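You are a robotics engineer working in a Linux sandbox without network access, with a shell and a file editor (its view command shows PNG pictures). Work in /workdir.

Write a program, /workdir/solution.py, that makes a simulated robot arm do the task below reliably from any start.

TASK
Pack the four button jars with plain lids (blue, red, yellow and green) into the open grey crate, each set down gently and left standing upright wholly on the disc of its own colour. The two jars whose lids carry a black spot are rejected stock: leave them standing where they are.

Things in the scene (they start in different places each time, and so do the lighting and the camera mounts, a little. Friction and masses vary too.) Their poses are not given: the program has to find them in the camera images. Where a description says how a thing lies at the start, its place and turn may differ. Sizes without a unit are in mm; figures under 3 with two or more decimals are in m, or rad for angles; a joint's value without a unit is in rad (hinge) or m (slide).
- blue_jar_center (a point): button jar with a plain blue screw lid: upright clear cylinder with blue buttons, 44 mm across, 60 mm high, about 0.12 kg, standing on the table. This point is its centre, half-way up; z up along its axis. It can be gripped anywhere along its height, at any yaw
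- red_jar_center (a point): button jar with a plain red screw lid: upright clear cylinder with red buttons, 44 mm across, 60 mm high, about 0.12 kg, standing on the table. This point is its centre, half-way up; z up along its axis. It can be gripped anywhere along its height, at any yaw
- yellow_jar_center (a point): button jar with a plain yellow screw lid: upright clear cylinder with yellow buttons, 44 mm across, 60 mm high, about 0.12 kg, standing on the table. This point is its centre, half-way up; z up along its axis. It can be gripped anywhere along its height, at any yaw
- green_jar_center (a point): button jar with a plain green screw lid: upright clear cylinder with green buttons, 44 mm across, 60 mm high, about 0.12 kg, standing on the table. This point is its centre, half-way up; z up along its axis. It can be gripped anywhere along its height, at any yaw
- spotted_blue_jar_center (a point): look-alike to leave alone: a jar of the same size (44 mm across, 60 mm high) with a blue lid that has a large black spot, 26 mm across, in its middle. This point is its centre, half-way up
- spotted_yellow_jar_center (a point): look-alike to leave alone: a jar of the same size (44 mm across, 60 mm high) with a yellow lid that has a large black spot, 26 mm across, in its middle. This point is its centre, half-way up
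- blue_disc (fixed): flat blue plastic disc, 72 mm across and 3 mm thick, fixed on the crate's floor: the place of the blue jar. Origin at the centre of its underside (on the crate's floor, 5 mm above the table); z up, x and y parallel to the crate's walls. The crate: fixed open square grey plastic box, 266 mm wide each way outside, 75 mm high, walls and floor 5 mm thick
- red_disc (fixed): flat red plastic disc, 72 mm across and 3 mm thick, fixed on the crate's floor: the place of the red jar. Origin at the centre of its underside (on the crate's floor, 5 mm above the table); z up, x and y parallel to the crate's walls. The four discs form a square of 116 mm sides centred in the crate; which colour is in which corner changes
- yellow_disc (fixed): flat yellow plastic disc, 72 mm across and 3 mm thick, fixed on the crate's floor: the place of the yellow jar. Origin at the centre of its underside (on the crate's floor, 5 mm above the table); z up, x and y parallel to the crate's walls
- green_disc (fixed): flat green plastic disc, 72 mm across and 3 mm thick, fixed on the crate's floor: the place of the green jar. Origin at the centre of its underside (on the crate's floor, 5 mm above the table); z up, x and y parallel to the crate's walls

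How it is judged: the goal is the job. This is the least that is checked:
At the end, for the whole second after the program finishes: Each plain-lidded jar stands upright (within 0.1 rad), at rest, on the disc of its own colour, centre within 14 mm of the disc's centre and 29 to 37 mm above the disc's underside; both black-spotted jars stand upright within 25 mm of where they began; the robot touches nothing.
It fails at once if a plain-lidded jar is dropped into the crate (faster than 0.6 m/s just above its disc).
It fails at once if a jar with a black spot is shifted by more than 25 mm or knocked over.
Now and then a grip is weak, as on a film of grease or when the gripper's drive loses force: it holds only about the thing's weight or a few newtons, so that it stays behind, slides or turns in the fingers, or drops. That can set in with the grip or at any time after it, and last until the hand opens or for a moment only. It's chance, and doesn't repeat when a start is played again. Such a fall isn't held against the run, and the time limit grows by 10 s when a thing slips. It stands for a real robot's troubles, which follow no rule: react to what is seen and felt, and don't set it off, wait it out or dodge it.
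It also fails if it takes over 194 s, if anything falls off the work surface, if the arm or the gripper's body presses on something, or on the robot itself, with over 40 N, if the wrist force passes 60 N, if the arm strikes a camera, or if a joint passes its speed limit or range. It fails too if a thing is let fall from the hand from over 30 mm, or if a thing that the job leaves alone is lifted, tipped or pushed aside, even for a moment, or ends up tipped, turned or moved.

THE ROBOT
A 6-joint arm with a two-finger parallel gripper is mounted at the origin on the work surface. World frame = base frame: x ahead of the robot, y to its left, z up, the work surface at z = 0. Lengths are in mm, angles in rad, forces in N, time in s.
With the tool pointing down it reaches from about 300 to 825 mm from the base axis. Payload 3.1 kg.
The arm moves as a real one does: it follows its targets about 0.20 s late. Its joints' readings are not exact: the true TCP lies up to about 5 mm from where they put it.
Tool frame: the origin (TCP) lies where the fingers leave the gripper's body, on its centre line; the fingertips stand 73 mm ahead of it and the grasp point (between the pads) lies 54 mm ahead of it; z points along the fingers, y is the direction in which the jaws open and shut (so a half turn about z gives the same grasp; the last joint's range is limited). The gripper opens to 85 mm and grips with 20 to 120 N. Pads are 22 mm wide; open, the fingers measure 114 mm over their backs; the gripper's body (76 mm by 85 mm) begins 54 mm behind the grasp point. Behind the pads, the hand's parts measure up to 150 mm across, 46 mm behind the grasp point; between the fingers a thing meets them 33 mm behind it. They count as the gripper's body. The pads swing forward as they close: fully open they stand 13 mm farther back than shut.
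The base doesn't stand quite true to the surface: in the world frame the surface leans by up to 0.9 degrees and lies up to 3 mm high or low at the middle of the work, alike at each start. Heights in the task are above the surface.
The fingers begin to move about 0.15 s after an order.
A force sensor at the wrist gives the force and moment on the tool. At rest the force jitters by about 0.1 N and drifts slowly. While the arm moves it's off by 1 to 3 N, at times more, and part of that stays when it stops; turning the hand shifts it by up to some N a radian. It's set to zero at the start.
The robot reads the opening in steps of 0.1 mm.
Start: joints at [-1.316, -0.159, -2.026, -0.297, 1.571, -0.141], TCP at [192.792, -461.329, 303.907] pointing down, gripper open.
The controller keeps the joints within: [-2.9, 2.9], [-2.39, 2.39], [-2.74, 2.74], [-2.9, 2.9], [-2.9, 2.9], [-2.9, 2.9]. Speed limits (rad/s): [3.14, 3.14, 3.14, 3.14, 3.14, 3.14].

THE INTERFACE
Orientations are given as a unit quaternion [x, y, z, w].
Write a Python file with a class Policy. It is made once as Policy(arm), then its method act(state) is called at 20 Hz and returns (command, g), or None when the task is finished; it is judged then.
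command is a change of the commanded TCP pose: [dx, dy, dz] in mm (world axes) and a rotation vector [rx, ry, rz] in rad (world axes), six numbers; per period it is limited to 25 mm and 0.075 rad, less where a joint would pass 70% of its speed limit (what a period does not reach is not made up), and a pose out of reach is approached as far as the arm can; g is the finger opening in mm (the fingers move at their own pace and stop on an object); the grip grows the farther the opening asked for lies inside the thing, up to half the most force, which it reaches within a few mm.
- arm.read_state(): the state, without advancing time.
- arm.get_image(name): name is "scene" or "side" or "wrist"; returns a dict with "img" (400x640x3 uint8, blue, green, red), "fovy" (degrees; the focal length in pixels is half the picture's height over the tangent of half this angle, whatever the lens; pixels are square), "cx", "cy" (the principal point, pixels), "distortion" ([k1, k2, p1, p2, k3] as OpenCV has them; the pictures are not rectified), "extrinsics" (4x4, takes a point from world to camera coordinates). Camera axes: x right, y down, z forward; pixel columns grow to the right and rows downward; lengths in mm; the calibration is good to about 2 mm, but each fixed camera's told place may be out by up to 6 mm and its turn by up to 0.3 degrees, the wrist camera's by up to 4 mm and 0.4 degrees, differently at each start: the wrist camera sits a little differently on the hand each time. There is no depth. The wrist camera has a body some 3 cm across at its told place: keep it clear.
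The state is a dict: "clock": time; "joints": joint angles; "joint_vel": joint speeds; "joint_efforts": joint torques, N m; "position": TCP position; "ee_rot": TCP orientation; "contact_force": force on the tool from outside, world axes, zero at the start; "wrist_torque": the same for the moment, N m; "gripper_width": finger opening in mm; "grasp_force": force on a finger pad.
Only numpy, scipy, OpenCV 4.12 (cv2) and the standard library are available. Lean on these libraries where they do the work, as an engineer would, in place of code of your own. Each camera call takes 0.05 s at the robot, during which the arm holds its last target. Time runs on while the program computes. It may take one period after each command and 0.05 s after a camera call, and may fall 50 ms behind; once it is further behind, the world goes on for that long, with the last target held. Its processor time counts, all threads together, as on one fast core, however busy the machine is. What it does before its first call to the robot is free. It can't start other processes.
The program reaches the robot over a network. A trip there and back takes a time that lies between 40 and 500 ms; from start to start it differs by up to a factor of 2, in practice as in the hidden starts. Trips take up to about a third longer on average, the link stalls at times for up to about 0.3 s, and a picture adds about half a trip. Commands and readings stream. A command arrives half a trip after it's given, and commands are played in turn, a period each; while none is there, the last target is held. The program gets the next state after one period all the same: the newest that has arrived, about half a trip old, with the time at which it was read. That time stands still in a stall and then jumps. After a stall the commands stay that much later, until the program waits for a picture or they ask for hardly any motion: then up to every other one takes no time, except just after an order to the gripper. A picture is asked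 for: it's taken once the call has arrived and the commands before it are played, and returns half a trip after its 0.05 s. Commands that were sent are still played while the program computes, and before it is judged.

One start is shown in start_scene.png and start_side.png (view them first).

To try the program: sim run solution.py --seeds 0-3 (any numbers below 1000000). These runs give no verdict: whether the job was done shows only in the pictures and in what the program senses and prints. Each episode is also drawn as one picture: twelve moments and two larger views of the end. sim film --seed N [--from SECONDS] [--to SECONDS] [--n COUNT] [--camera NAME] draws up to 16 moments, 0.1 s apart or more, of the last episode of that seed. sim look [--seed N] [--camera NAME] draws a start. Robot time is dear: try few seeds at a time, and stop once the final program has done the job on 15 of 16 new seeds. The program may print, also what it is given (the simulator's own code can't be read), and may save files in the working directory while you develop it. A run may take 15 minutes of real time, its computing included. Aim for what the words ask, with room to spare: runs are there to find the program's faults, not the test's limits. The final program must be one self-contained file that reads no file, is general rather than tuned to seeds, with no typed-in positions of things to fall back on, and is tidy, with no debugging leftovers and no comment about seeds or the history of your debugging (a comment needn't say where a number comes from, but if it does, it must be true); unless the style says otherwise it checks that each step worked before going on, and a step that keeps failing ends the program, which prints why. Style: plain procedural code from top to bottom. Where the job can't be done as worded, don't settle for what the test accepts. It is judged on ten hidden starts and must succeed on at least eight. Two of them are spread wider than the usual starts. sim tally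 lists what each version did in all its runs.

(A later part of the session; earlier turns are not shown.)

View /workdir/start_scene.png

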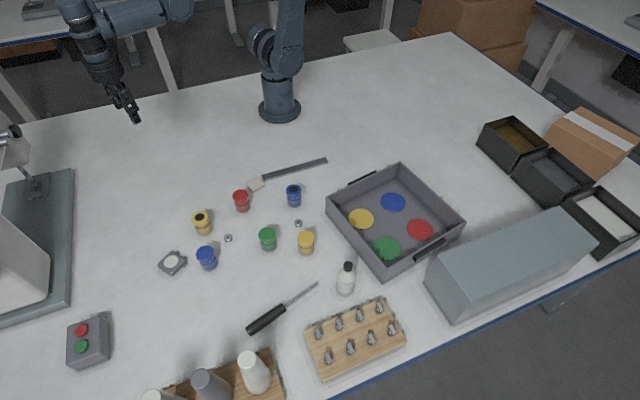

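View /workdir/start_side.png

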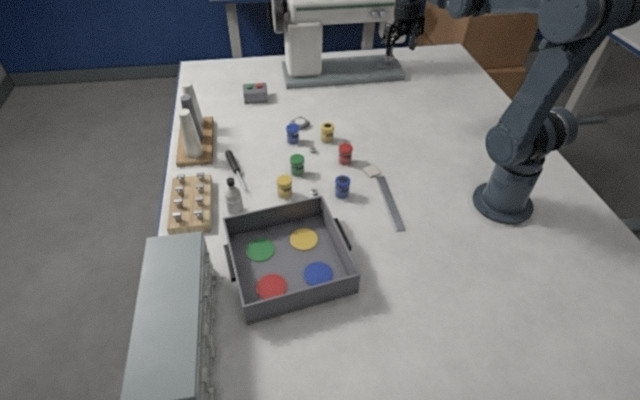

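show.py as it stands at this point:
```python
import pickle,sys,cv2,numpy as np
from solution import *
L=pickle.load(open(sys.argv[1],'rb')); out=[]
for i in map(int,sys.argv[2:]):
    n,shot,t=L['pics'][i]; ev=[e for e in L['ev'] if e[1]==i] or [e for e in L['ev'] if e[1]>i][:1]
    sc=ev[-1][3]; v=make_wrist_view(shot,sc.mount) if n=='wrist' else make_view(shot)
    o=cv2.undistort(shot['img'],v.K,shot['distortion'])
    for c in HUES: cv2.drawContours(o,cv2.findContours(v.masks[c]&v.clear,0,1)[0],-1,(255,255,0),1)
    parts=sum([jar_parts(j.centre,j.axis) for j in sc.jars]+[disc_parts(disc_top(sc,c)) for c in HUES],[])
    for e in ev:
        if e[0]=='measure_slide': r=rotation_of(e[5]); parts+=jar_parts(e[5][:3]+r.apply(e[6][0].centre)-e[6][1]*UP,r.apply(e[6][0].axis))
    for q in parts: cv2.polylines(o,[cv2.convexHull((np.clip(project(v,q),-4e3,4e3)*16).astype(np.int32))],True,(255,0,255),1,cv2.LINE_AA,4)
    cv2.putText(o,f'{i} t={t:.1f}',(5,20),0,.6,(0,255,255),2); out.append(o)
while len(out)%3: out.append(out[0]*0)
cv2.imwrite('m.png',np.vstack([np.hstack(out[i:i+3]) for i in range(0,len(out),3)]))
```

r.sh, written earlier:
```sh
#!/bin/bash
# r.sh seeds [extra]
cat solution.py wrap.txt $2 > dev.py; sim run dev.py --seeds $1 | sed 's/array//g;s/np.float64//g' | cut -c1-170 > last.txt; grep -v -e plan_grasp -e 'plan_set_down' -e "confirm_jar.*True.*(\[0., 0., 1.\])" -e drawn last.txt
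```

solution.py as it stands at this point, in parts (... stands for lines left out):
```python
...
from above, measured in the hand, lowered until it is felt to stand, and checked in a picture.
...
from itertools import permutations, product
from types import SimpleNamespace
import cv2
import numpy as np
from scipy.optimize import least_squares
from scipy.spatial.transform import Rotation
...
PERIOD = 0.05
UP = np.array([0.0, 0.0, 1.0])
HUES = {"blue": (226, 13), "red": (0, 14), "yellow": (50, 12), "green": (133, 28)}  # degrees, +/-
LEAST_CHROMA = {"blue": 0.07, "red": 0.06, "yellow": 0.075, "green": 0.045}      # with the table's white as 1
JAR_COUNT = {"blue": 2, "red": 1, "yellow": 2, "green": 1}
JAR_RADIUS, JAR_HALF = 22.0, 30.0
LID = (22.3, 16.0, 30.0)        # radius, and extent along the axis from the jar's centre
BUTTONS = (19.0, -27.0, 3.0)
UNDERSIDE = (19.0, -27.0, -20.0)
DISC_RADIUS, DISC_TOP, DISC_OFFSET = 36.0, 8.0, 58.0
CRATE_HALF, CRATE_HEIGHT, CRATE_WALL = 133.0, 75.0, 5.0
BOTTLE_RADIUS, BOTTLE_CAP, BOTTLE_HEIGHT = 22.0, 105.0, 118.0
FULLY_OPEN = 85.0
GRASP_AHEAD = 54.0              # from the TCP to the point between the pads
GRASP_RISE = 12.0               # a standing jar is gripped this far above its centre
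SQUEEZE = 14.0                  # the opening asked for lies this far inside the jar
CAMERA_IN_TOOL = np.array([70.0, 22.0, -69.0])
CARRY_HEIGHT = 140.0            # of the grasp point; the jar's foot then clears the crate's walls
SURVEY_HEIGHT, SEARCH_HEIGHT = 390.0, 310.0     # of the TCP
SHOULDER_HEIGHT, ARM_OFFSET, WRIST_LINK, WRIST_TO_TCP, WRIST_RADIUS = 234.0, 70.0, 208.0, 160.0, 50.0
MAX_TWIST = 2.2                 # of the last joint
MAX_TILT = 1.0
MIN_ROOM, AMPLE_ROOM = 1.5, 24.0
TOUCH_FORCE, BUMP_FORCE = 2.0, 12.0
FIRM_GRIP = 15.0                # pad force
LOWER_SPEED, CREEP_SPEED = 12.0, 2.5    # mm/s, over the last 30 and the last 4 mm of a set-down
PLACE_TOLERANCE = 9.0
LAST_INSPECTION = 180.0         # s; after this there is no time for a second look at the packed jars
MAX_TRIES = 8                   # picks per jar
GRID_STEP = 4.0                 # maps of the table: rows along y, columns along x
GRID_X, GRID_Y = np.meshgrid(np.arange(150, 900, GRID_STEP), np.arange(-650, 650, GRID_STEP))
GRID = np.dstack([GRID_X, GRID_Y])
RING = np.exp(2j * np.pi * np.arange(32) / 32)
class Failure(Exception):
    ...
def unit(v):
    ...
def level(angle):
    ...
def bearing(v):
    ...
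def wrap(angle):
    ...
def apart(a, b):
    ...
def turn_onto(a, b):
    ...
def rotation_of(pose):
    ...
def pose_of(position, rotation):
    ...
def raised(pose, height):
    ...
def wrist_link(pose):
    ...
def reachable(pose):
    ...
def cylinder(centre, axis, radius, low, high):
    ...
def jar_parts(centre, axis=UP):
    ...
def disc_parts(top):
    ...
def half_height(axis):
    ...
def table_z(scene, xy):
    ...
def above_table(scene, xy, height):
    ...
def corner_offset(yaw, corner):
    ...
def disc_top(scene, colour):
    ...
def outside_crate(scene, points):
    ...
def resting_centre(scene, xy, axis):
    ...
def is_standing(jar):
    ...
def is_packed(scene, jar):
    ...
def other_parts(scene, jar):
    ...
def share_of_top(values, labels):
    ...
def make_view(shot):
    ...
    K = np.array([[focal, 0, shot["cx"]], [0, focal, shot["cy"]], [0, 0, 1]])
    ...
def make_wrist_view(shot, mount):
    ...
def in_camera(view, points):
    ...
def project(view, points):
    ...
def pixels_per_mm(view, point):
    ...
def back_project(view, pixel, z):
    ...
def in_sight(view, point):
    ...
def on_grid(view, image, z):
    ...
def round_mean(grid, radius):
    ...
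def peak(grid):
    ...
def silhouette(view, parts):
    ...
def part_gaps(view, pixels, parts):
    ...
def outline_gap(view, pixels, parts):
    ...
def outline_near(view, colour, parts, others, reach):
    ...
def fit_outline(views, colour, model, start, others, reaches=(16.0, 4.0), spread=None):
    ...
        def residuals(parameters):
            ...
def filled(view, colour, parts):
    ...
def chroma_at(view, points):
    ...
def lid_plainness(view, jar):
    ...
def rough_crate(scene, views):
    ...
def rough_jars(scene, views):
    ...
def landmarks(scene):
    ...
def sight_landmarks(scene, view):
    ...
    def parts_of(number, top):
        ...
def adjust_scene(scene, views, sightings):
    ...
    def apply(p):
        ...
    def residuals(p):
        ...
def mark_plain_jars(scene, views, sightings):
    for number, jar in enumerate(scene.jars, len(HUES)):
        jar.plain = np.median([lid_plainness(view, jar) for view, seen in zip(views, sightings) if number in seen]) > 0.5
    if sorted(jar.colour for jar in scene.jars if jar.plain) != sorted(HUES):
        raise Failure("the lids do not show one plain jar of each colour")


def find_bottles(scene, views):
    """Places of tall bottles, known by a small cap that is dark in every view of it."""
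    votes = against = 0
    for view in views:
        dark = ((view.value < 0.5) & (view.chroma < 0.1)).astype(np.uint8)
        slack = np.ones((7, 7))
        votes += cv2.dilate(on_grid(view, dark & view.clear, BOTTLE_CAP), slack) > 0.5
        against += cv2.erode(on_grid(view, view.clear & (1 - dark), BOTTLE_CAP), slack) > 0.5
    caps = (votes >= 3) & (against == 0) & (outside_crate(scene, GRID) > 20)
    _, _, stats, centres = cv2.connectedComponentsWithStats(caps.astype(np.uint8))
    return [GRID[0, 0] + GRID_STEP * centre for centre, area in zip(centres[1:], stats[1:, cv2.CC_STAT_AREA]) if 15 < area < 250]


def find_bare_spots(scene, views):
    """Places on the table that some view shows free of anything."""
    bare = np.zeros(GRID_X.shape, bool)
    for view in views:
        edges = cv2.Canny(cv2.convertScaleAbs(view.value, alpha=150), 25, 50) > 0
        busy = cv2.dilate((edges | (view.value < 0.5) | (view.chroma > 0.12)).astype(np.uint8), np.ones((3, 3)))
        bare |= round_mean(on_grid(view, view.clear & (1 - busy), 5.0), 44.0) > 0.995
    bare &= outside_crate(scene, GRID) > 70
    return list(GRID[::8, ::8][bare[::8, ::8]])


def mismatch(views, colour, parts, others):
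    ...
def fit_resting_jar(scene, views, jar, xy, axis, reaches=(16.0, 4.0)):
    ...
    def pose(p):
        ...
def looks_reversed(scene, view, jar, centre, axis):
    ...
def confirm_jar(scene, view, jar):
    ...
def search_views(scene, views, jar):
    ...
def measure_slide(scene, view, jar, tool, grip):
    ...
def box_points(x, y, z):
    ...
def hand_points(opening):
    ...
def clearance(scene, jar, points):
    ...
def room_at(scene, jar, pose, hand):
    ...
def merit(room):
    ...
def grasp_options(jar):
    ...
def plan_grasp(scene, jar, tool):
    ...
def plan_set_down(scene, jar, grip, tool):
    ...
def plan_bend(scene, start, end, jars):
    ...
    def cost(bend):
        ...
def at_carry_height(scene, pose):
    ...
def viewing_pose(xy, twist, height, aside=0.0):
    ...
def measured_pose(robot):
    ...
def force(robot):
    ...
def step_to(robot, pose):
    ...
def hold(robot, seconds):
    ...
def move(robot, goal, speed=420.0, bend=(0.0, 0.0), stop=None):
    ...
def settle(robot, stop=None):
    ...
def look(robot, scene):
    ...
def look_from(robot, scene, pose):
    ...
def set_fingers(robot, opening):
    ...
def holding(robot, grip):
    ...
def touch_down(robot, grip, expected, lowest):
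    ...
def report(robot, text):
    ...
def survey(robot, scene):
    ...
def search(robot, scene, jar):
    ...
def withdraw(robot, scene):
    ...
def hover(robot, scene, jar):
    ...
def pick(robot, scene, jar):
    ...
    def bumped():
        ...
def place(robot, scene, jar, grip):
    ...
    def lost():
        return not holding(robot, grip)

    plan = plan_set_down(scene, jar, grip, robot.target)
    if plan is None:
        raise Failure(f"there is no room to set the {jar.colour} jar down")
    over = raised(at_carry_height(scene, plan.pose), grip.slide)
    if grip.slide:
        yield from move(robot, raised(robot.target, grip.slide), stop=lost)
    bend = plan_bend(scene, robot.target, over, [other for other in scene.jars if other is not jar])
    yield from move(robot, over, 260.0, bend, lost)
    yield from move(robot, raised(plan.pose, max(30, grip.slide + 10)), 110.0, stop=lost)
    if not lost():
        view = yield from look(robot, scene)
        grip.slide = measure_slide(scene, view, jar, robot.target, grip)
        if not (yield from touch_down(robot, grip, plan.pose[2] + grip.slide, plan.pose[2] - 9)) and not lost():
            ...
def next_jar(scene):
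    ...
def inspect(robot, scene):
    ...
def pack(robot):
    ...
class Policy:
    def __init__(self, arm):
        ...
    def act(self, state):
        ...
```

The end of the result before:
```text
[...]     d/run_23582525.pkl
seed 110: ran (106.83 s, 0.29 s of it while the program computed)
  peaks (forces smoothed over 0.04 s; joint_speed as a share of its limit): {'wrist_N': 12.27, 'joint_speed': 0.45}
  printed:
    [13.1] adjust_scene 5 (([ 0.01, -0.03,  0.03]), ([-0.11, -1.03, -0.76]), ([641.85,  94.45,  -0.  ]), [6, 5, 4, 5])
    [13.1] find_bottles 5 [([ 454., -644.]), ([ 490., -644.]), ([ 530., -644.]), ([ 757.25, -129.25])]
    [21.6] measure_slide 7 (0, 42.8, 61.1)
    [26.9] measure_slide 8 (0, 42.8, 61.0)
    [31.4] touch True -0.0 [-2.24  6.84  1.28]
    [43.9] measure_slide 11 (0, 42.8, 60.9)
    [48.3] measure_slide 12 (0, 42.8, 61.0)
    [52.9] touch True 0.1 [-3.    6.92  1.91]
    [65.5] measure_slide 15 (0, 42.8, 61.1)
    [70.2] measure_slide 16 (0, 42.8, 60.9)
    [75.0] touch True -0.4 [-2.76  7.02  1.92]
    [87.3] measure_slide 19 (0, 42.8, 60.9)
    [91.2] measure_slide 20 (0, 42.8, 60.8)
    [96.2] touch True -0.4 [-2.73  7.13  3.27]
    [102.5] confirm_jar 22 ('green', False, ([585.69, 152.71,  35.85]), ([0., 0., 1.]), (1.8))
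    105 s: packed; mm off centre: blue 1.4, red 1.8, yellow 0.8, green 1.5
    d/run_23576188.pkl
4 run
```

```bash
cd /workdir; cat > t11.py <<'E'
import pickle,glob,numpy as np
from solution import *
seen=set()
for f in sorted(glob.glob('d/**/run*',recursive=True)):
    L=pickle.load(open(f,'rb')); sc=L['ev'][0][3]; k=tuple((sc.crate[:2]/3).round())
    if k in seen: continue
    seen.add(k)
    vs=[make_view(p[1]) for p in L['pics'][:2]]+[make_wrist_view(p[1],sc.mount) for p in L['pics'][2:6]]
    o=[]
    for b in find_bottles(sc,vs):
        r=[]
        for v in vs:
            dark=((v.value<.5)&(v.chroma<.1)).astype(np.uint8)&v.clear
            n,lab,st,_=cv2.connectedComponentsWithStats((on_grid(v,dark,105)>.5).astype(np.uint8))
            ls=np.unique(lab[np.linalg.norm(GRID-b,axis=2)<14]); r.append(max([st[l,4]*16 for l in ls if l]+[0]))
        o.append(f"{b.round().astype(int).tolist()} d={min(apart(b,j.centre) for j in sc.jars):.0f} {[int(x) for x in r]}")
    print(f[-8:-4],' | '.join(o))
E
python3 t11.py
```

```text
5847 [755, -71] d=174 [384, 288, 464, 0, 528, 0]
2562 [736, -92] d=105 [128, 256, 528, 0, 576, 0]
4078 [501, -644] d=382 [416, 21168, 0, 0, 0, 1584] | [705, -55] d=102 [336, 128, 496, 0, 512, 0]
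2583 [748, -84] d=126 [368, 384, 512, 0, 592, 0]
1874 [466, -644] d=352 [816, 22528, 0, 0, 0, 4272] | [526, -643] d=326 [624, 22528, 0, 0, 0, 4272] | [748, -83] d=181 [368, 368, 528, 0, 592, 0]
3645 [730, -67] d=165 [368, 192, 544, 0, 288, 0] | [792, 449] d=556 [66784, 320, 0, 1632, 0, 0]
5848 [703, -100] d=82 [192, 288, 528, 0, 304, 0]
6754 [764, -57] d=165 [400, 288, 640, 0, 544, 0]
5849 [735, -56] d=92 [400, 400, 576, 0, 560, 0]
1476 [734, -126] d=86 [16, 144, 208, 0, 0, 0]
8634 [706, -80] d=133 [272, 288, 544, 0, 0, 0]
6985 [738, -136] d=95 [288, 272, 192, 0, 608, 0]
9146 [767, -74] d=199 [336, 384, 544, 0, 528, 0]
0133 [699, -60] d=85 [336, 160, 496, 0, 256, 0]
0414 [713, -105] d=104 [416, 384, 800, 0, 528, 0]
7246 [683, -580] d=232 [3248, 400, 0, 0, 0, 4528] | [752, -89] d=83 [8448, 384, 624, 0, 448, 0]
0230 [793, 50] d=121 [448, 272, 3392, 0, 512, 0]
0946 [758, -76] d=144 [384, 304, 608, 0, 400, 0]
8726 [686, -269] d=62 [128, 1424, 0, 0, 0, 1456] | [699, -104] d=73 [384, 384, 496, 0, 0, 0]
4511 [859, -417] d=279 [224, 1344, 0, 0, 0, 1504] | [722, -72] d=74 [416, 176, 448, 0, 240, 0]
5110 [746, -116] d=117 [32, 2192, 752, 0, 0, 0] | [484, 504] d=590 [65264, 0, 0, 17376, 0, 0]
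6188 [454, -644] d=328 [80, 25264, 0, 0, 0, 1744] | [490, -644] d=326 [16, 25264, 0, 0, 0, 1744] | [530, -644] d=330 [16, 25264, 0, 0, 0, 1744] | [757, -129] d=128 [304, 176, 576, 0, 224, 0]
```

```bash
cd /workdir; python3 - <<'E'
s=open('solution.py').read()
def cut(a,b,new):
    global s
    i=s.index(a); j=s.index(b,i); s=s[:i]+new+s[j:]
def rep(a,b):
    global s
    assert s.count(a)==1,(a,s.count(a)); s=s.replace(a,b)
cut("def find_bottles","def find_bare_spots",'''def find_bottles(scene, views):
    """Places of tall bottles, known by a small cap that is dark in every view of it."""
    slack = np.ones((7, 7))
    dark_in = small_in = light_in = 0
    for view in views:
        dark = ((view.value < 0.5) & (view.chroma < 0.1)).astype(np.uint8)
        patches = (on_grid(view, dark & view.clear, BOTTLE_CAP) > 0.5).astype(np.uint8)
        _, labels, stats, _ = cv2.connectedComponentsWithStats(patches)
        dark_in += cv2.dilate(patches, slack)
        small_in += cv2.dilate(patches & (stats[labels, cv2.CC_STAT_AREA] * GRID_STEP ** 2 < 1100), slack)
        light_in += cv2.erode(on_grid(view, view.clear & (1 - dark), BOTTLE_CAP), slack) > 0.5
    caps = (dark_in >= 3) & (small_in >= 2) & (light_in == 0) & (outside_crate(scene, GRID) > 20)
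    _, _, stats, centres = cv2.connectedComponentsWithStats(caps.astype(np.uint8))
    return [GRID[0, 0] + GRID_STEP * centre for centre, area in zip(centres[1:], stats[1:, cv2.CC_STAT_AREA]) if area > 6]


''')
rep("plan.pose[2] - 9)","plan.pose[2] - 11)")
open('solution.py','w').write(s)
E
python3 t11.py | cut -c1-90; mv d/run* d/old; ./r.sh 20,21,25,26 drop.txt
```

```text
5847 [755, -71] d=174 [384, 288, 464, 0, 528, 0]
2562 [736, -92] d=105 [128, 256, 528, 0, 576, 0]
4078 [705, -55] d=102 [336, 128, 496, 0, 512, 0]
2583 [748, -84] d=126 [368, 384, 512, 0, 592, 0]
1874 [748, -83] d=181 [368, 368, 528, 0, 592, 0]
3645 [730, -67] d=165 [368, 192, 544, 0, 288, 0]
5848 [703, -100] d=82 [192, 288, 528, 0, 304, 0]
6754 [764, -57] d=165 [400, 288, 640, 0, 544, 0]
5849 [735, -56] d=92 [400, 400, 576, 0, 560, 0]
1476 [734, -126] d=86 [16, 144, 208, 0, 0, 0] | [730, 294] d=420 [1056, 672, 0, 208, 15840
8634 [706, -80] d=133 [272, 288, 544, 0, 0, 0]
6985 [738, -136] d=95 [288, 272, 192, 0, 608, 0]
9146 [767, -74] d=199 [336, 384, 544, 0, 528, 0]
0133 [699, -60] d=85 [336, 160, 496, 0, 256, 0]
0414 [713, -105] d=104 [416, 384, 800, 0, 528, 0]
7246 [752, -89] d=83 [8448, 384, 624, 0, 448, 0]
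0230 [793, 50] d=121 [448, 272, 3392, 0, 512, 0]
0946 [758, -76] d=144 [384, 304, 608, 0, 400, 0]
8726 [699, -104] d=73 [384, 384, 496, 0, 0, 0]
4511 [856, -414] d=275 [224, 1344, 0, 0, 0, 1504] | [722, -72] d=74 [416, 176, 448, 0, 240
5110 [746, -116] d=117 [32, 2192, 752, 0, 0, 0]
6188 [757, -129] d=128 [304, 176, 576, 0, 224, 0] | [815, 447] d=664 [66256, 160, 0, 128, 
seed 20: ran (125.37 s, 2.18 s of it while the program computed)
  peaks (forces smoothed over 0.04 s; joint_speed as a share of its limit): {'wrist_N': 12.06, 'joint_speed': 0.45}
  printed:
    [14.2] adjust_scene 5 (([-0.29, -0.49,  0.42]), ([-1.44, -0.28, -0.04]), ([537.49, 237.99,   0.01]), [4, 4, 4, 4])
    [14.2] find_bottles 5 [([734.79, -56.11])]
    [22.9] measure_slide 7 (0, 42.8, 61.1)
    [28.7] measure_slide 8 (0, 42.8, 61.0)
    [34.4] touch True -2.3 [-4.65 -7.94  3.42]
    [46.9] measure_slide 11 (0, 42.8, 61.0)
    [46.9] DROP AT -35
    49 s: the red jar has slipped from the hand
    49 s: looking for the red jar
    [54.2] search_views 13 ('red', True, ([595.59, 165.99,  28.23]), ([-0.16, -0.99,  0.  ]))
    [56.8] confirm_jar 14 ('red', True, ([595.62, 158.99,  28.24]), ([0.04, 1.  , 0.  ]), (137.5))
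    [59.7] confirm_jar 15 ('red', False, ([595.62, 158.99,  28.24]), ([0.04, 1.  , 0.  ]), (137.5))
    60 s: looking for the red jar
    [66.3] search_views 17 ('red', True, ([596.89, 161.49,  28.23]), ([0.11, 0.99, 0.  ]))
    [69.2] confirm_jar 18 ('red', False, ([596.89, 161.49,  28.23]), ([0.11, 0.99, 0.  ]), (135.0))
    69 s: looking for the red jar
    [75.8] search_views 20 ('red', True, ([597.13, 161.39,  28.23]), ([0.09, 1.  , 0.  ]))
    [78.8] confirm_jar 21 ('red', False, ([597.13, 161.39,  28.23]), ([0.09, 1.  , 0.  ]), (135.1))
    79 s: looking for the red jar
    [85.3] search_views 23 ('red', True, ([596.46, 161.36,  28.23]), ([0.08, 1.  , 0.  ]))
    [88.3] confirm_jar 24 ('red', False, ([596.46, 161.36,  28.23]), ([0.08, 1.  , 0.  ]), (135.1))
    88 s: looking for the red jar
    [94.8] search_views 26 ('red', True, ([596.82, 161.55,  28.23]), ([0.09, 1.  , 0.  ]))
    [97.8] confirm_jar 27 ('red', False, ([596.82, 161.55,  28.23]), ([0.09, 1.  , 0.  ]), (134.9))
    98 s: looking for the red jar
    [104.2] search_views 29 ('red', True, ([597.13, 161.53,  28.23]), ([0.1 , 0.99, 0.  ]))
    [107.3] confirm_jar 30 ('red', False, ([597.13, 161.53,  28.23]), ([0.1 , 0.99, 0.  ]), (135.0))
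    107 s: looking for the red jar
    [113.8] search_views 32 ('red', True, ([597.02, 161.38,  28.23]), ([0.09, 1.  , 0.  ]))
    [116.9] confirm_jar 33 ('red', False, ([597.02, 161.38,  28.23]), ([0.09, 1.  , 0.  ]), (135.1))
    117 s: looking for the red jar
    [123.4] search_views 35 ('red', True, ([597.27, 161.35,  28.23]), ([0.11, 0.99, 0.  ]))
    123 s: stopped: the red jar is not on its disc after 8 tries
    d/run_23722403.pkl
seed 21: ran (141.37 s, 0.84 s of it while the program computed)
  peaks (forces smoothed over 0.04 s; joint_speed as a share of its limit): {'wrist_N': 8.48, 'joint_speed': 0.45}
  printed:
    [12.9] adjust_scene 5 (([ 1.  , -2.53, -0.21]), ([-0.89, -0.27, -0.39]), ([568.33, 187.61,   1.41]), [5, 5, 4, 5])
    [12.9] find_bottles 5 [([ 737.67, -136.33])]
    [20.9] measure_slide 7 (0, 42.8, 61.2)
    [25.6] measure_slide 8 (0, 42.8, 61.1)
    [29.9] touch True 0.5 [-2.96 -0.33  3.21]
    [42.6] measure_slide 11 (0, 42.8, 61.0)
    [42.6] DROP AT -15
    46 s: the red jar has slipped from the hand
    46 s: looking for the red jar
    [51.2] search_views 13 ('red', True, ([555.59, 120.39,  28.49]), ([ 0.08, -1.  ,  0.  ]))
    [53.7] confirm_jar 14 ('red', True, ([548.2 , 115.92,  28.53]), ([0.16, 0.99, 0.  ]), (147.7))
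    [56.2] confirm_jar 15 ('red', True, ([548.75, 117.15,  28.52]), ([0.22, 0.98, 0.  ]), (146.4))
    [62.1] measure_slide 16 (0, 42.1, 61.6)
    [67.1] measure_slide 17 (0, 42.1, 61.6)
    [70.1] touch True 4.2 [-2.54  1.03  2.39]
    [82.1] measure_slide 20 (0, 42.8, 60.8)
    [86.1] measure_slide 21 (0, 42.8, 60.8)
    [91.9] touch True -2.5 [-2.47 -0.05  2.58]
    [103.5] measure_slide 24 (0, 42.8, 61.2)
    [108.2] measure_slide 25 (0, 42.8, 60.9)
    [112.6] touch True 0.9 [-2.93 -0.04  2.58]
    [123.5] measure_slide 28 (0, 42.8, 61.1)
    [126.6] measure_slide 29 (0, 42.8, 61.1)
    [131.4] touch True -0.3 [-2.77 -0.19  1.74]
    [137.2] confirm_jar 31 ('yellow', False, ([521.36, 255.54,  36.05]), ([0., 0., 1.]), (1.5))
    140 s: packed; mm off centre: blue 1.5, red 2.3, yellow 0.9, green 0.3
    d/run_23736964.pkl
seed 25: ran (178.6 s, 0.73 s of it while the program computed)
  peaks (forces smoothed over 0.04 s; joint_speed as a share of its limit): {'wrist_N': 11.83, 'joint_speed': 0.45}
  printed:
    [13.2] adjust_scene 5 (([-2.61, -0.29,  0.5 ]), ([-1.54, -0.51, -0.19]), ([488.71, 147.66,   1.52]), [6, 4, 5, 5])
    [13.2] find_bottles 5 [([747.69, -95.54])]
    [21.7] measure_slide 7 (0, 42.9, 61.2)
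    [27.0] measure_slide 8 (0, 42.9, 61.0)
    [32.8] touch True -2.9 [ 0.02 -0.36  1.71]
    [44.9] measure_slide 11 (0, 42.8, 60.9)
    [44.9] DROP AT 60
    46 s: the yellow jar has slipped from the hand
    46 s: looking for the yellow jar
    [51.6] search_views 13 ('yellow', True, ([555.27, -93.06,  20.36]), ([ 0.76, -0.65,  0.  ]))
    [56.8] search_views 15 ('yellow', True, ([555.87, -92.59,  20.35]), ([ 0.76, -0.65,  0.  ]))
    [60.2] confirm_jar 16 ('yellow', True, ([555.03, -91.97,  20.36]), ([ 0.76, -0.65,  0.  ]), (294.4))
    [66.5] measure_slide 17 (0, 42.0, 62.5)
    [72.7] measure_slide 18 (0, 42.0, 62.5)
    [77.5] touch True -0.5 [ 0.08 -0.36  1.91]
    [81.0] confirm_jar 19 ('yellow', True, ([341.07, 403.16,  20.5 ]), ([ 0.75, -0.66,  0.  ]), (289.6))
    [87.1] confirm_jar 20 ('yellow', True, ([341.54, 403.14,  20.5 ]), ([ 0.76, -0.65,  0.  ]), (289.3))
    [93.2] measure_slide 21 (0, 42.4, 62.6)
    [98.4] measure_slide 22 (0, 42.4, 62.5)
    [103.3] touch True -0.4 [0.93 0.35 1.9 ]
    [115.7] measure_slide 25 (0, 42.8, 60.9)
    [119.7] measure_slide 26 (0, 42.8, 60.8)
    [124.2] touch True 0.4 [-0.07  0.51  2.78]
    [137.0] measure_slide 29 (0, 42.9, 61.0)
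    [141.2] measure_slide 30 (0, 42.9, 61.0)
    [146.0] touch True -0.4 [-0.44  0.19  2.64]
    [159.8] measure_slide 34 (0, 42.8, 61.0)
    [163.5] measure_slide 35 (0, 42.8, 61.0)
    [168.1] touch True 0.0 [-0.07 -0.04  2.24]
    [174.2] confirm_jar 37 ('green', False, ([436.53, 209.2 ,  36.38]), ([0., 0., 1.]), (2.6))
    177 s: packed; mm off centre: blue 1.6, red 0.6, yellow 0.6, green 2.7
    d/run_23760015.pkl
seed 26: ran (143.04 s, 0.73 s of it while the program computed)
  peaks (forces smoothed over 0.04 s; joint_speed as a share of its limit): {'wrist_N': 9.86, 'joint_speed': 0.45}
  printed:
    [15.2] adjust_scene 6 (([0.36, 1.45, 0.78]), ([-1.07, -1.17, -0.5 ]), ([451.84, 279.17,   0.08]), [5, 4, 5, 4, 3])
    [15.2] find_bottles 6 [([ 743.42, -100.32])]
    [22.9] measure_slide 8 (0, 42.8, 61.0)
    [28.8] measure_slide 9 (0, 42.8, 61.1)
    [33.8] touch True -0.9 [-0.73 -0.41  1.58]
    [45.5] measure_slide 12 (0, 42.8, 60.9)
    [45.5] DROP AT -35
    48 s: the blue jar has slipped from the hand
    48 s: looking for the blue jar
    [52.8] search_views 14 ('blue', True, ([464.42, 198.59,  28.35]), ([-0.07,  1.  ,  0.  ]))
    [57.1] confirm_jar 15 ('blue', True, ([466.37, 199.49,  28.32]), ([-0.01,  1.  ,  0.  ]), (147.4))
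    [62.8] measure_slide 16 (0, 42.1, 62.7)
    [67.8] measure_slide 17 (0, 42.1, 62.6)
    [71.5] touch True 1.8 [-0.38  1.2   2.74]
    [83.2] measure_slide 20 (0, 42.8, 60.9)
    [87.0] measure_slide 21 (0, 42.8, 60.8)
    [91.7] touch True -0.3 [-0.54 -0.31  2.64]
    [104.1] measure_slide 24 (0, 42.8, 61.0)
    [109.9] measure_slide 25 (0, 42.8, 61.0)
    [114.5] touch True -0.3 [-0.63  0.08  1.38]
    [125.4] measure_slide 28 (0, 42.8, 60.9)
    [128.9] measure_slide 29 (0, 42.8, 61.0)
    [133.2] touch True 0.9 [-0.85 -0.08  2.38]
    [139.0] confirm_jar 31 ('blue', False, ([506.27, 341.55,  35.14]), ([0., 0., 1.]), (1.5))
    141 s: packed; mm off centre: blue 1.9, red 1.5, yellow 1.3, green 1.9
    d/run_23739185.pkl
4 run
```

```bash
cd /workdir; grep plan_grasp last.txt | sed -n 5,10p; python3 show.py d/run_23722403.pkl 14 15 17; cp m.png a.png; python3 - <<'E'
import pickle,cv2,numpy as np
o=[]
for f in ('23736964','23760015','23739185'):
    o.append(pickle.load(open(f'd/run_{f}.pkl','rb'))['pics'][-1][1]['img'])
cv2.imwrite('m.png',np.vstack([cv2.imread('a.png'),np.hstack(o)]))
E
```

View /workdir/m.png

```text
    [54.2] plan_grasp 13 (([580.21, 168.53,  89.28,   1.41,  -0.04,  -0.25]), (16.0), 68.0)
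    [56.8] plan_grasp 14 (([585.92, 205.37,  73.09,   1.43,  -0.79,  -0.17]), (7.6), 68.0)
    [56.8] plan_grasp 14 (([585.92, 205.37,  73.09,   1.43,  -0.79,  -0.17]), (7.6), 68.0)
    [66.3] plan_grasp 17 (([590.38, 208.42,  73.08,   1.36,  -0.8 ,  -0.11]), (9.3), 56.0)
    [75.8] plan_grasp 20 (([590.07, 208.24,  73.08,   1.37,  -0.8 ,  -0.12]), (9.4), 56.0)
    [85.3] plan_grasp 23 (([588.54, 208.07,  73.08,   1.39,  -0.8 ,  -0.14]), (10.7), 56.0)
```

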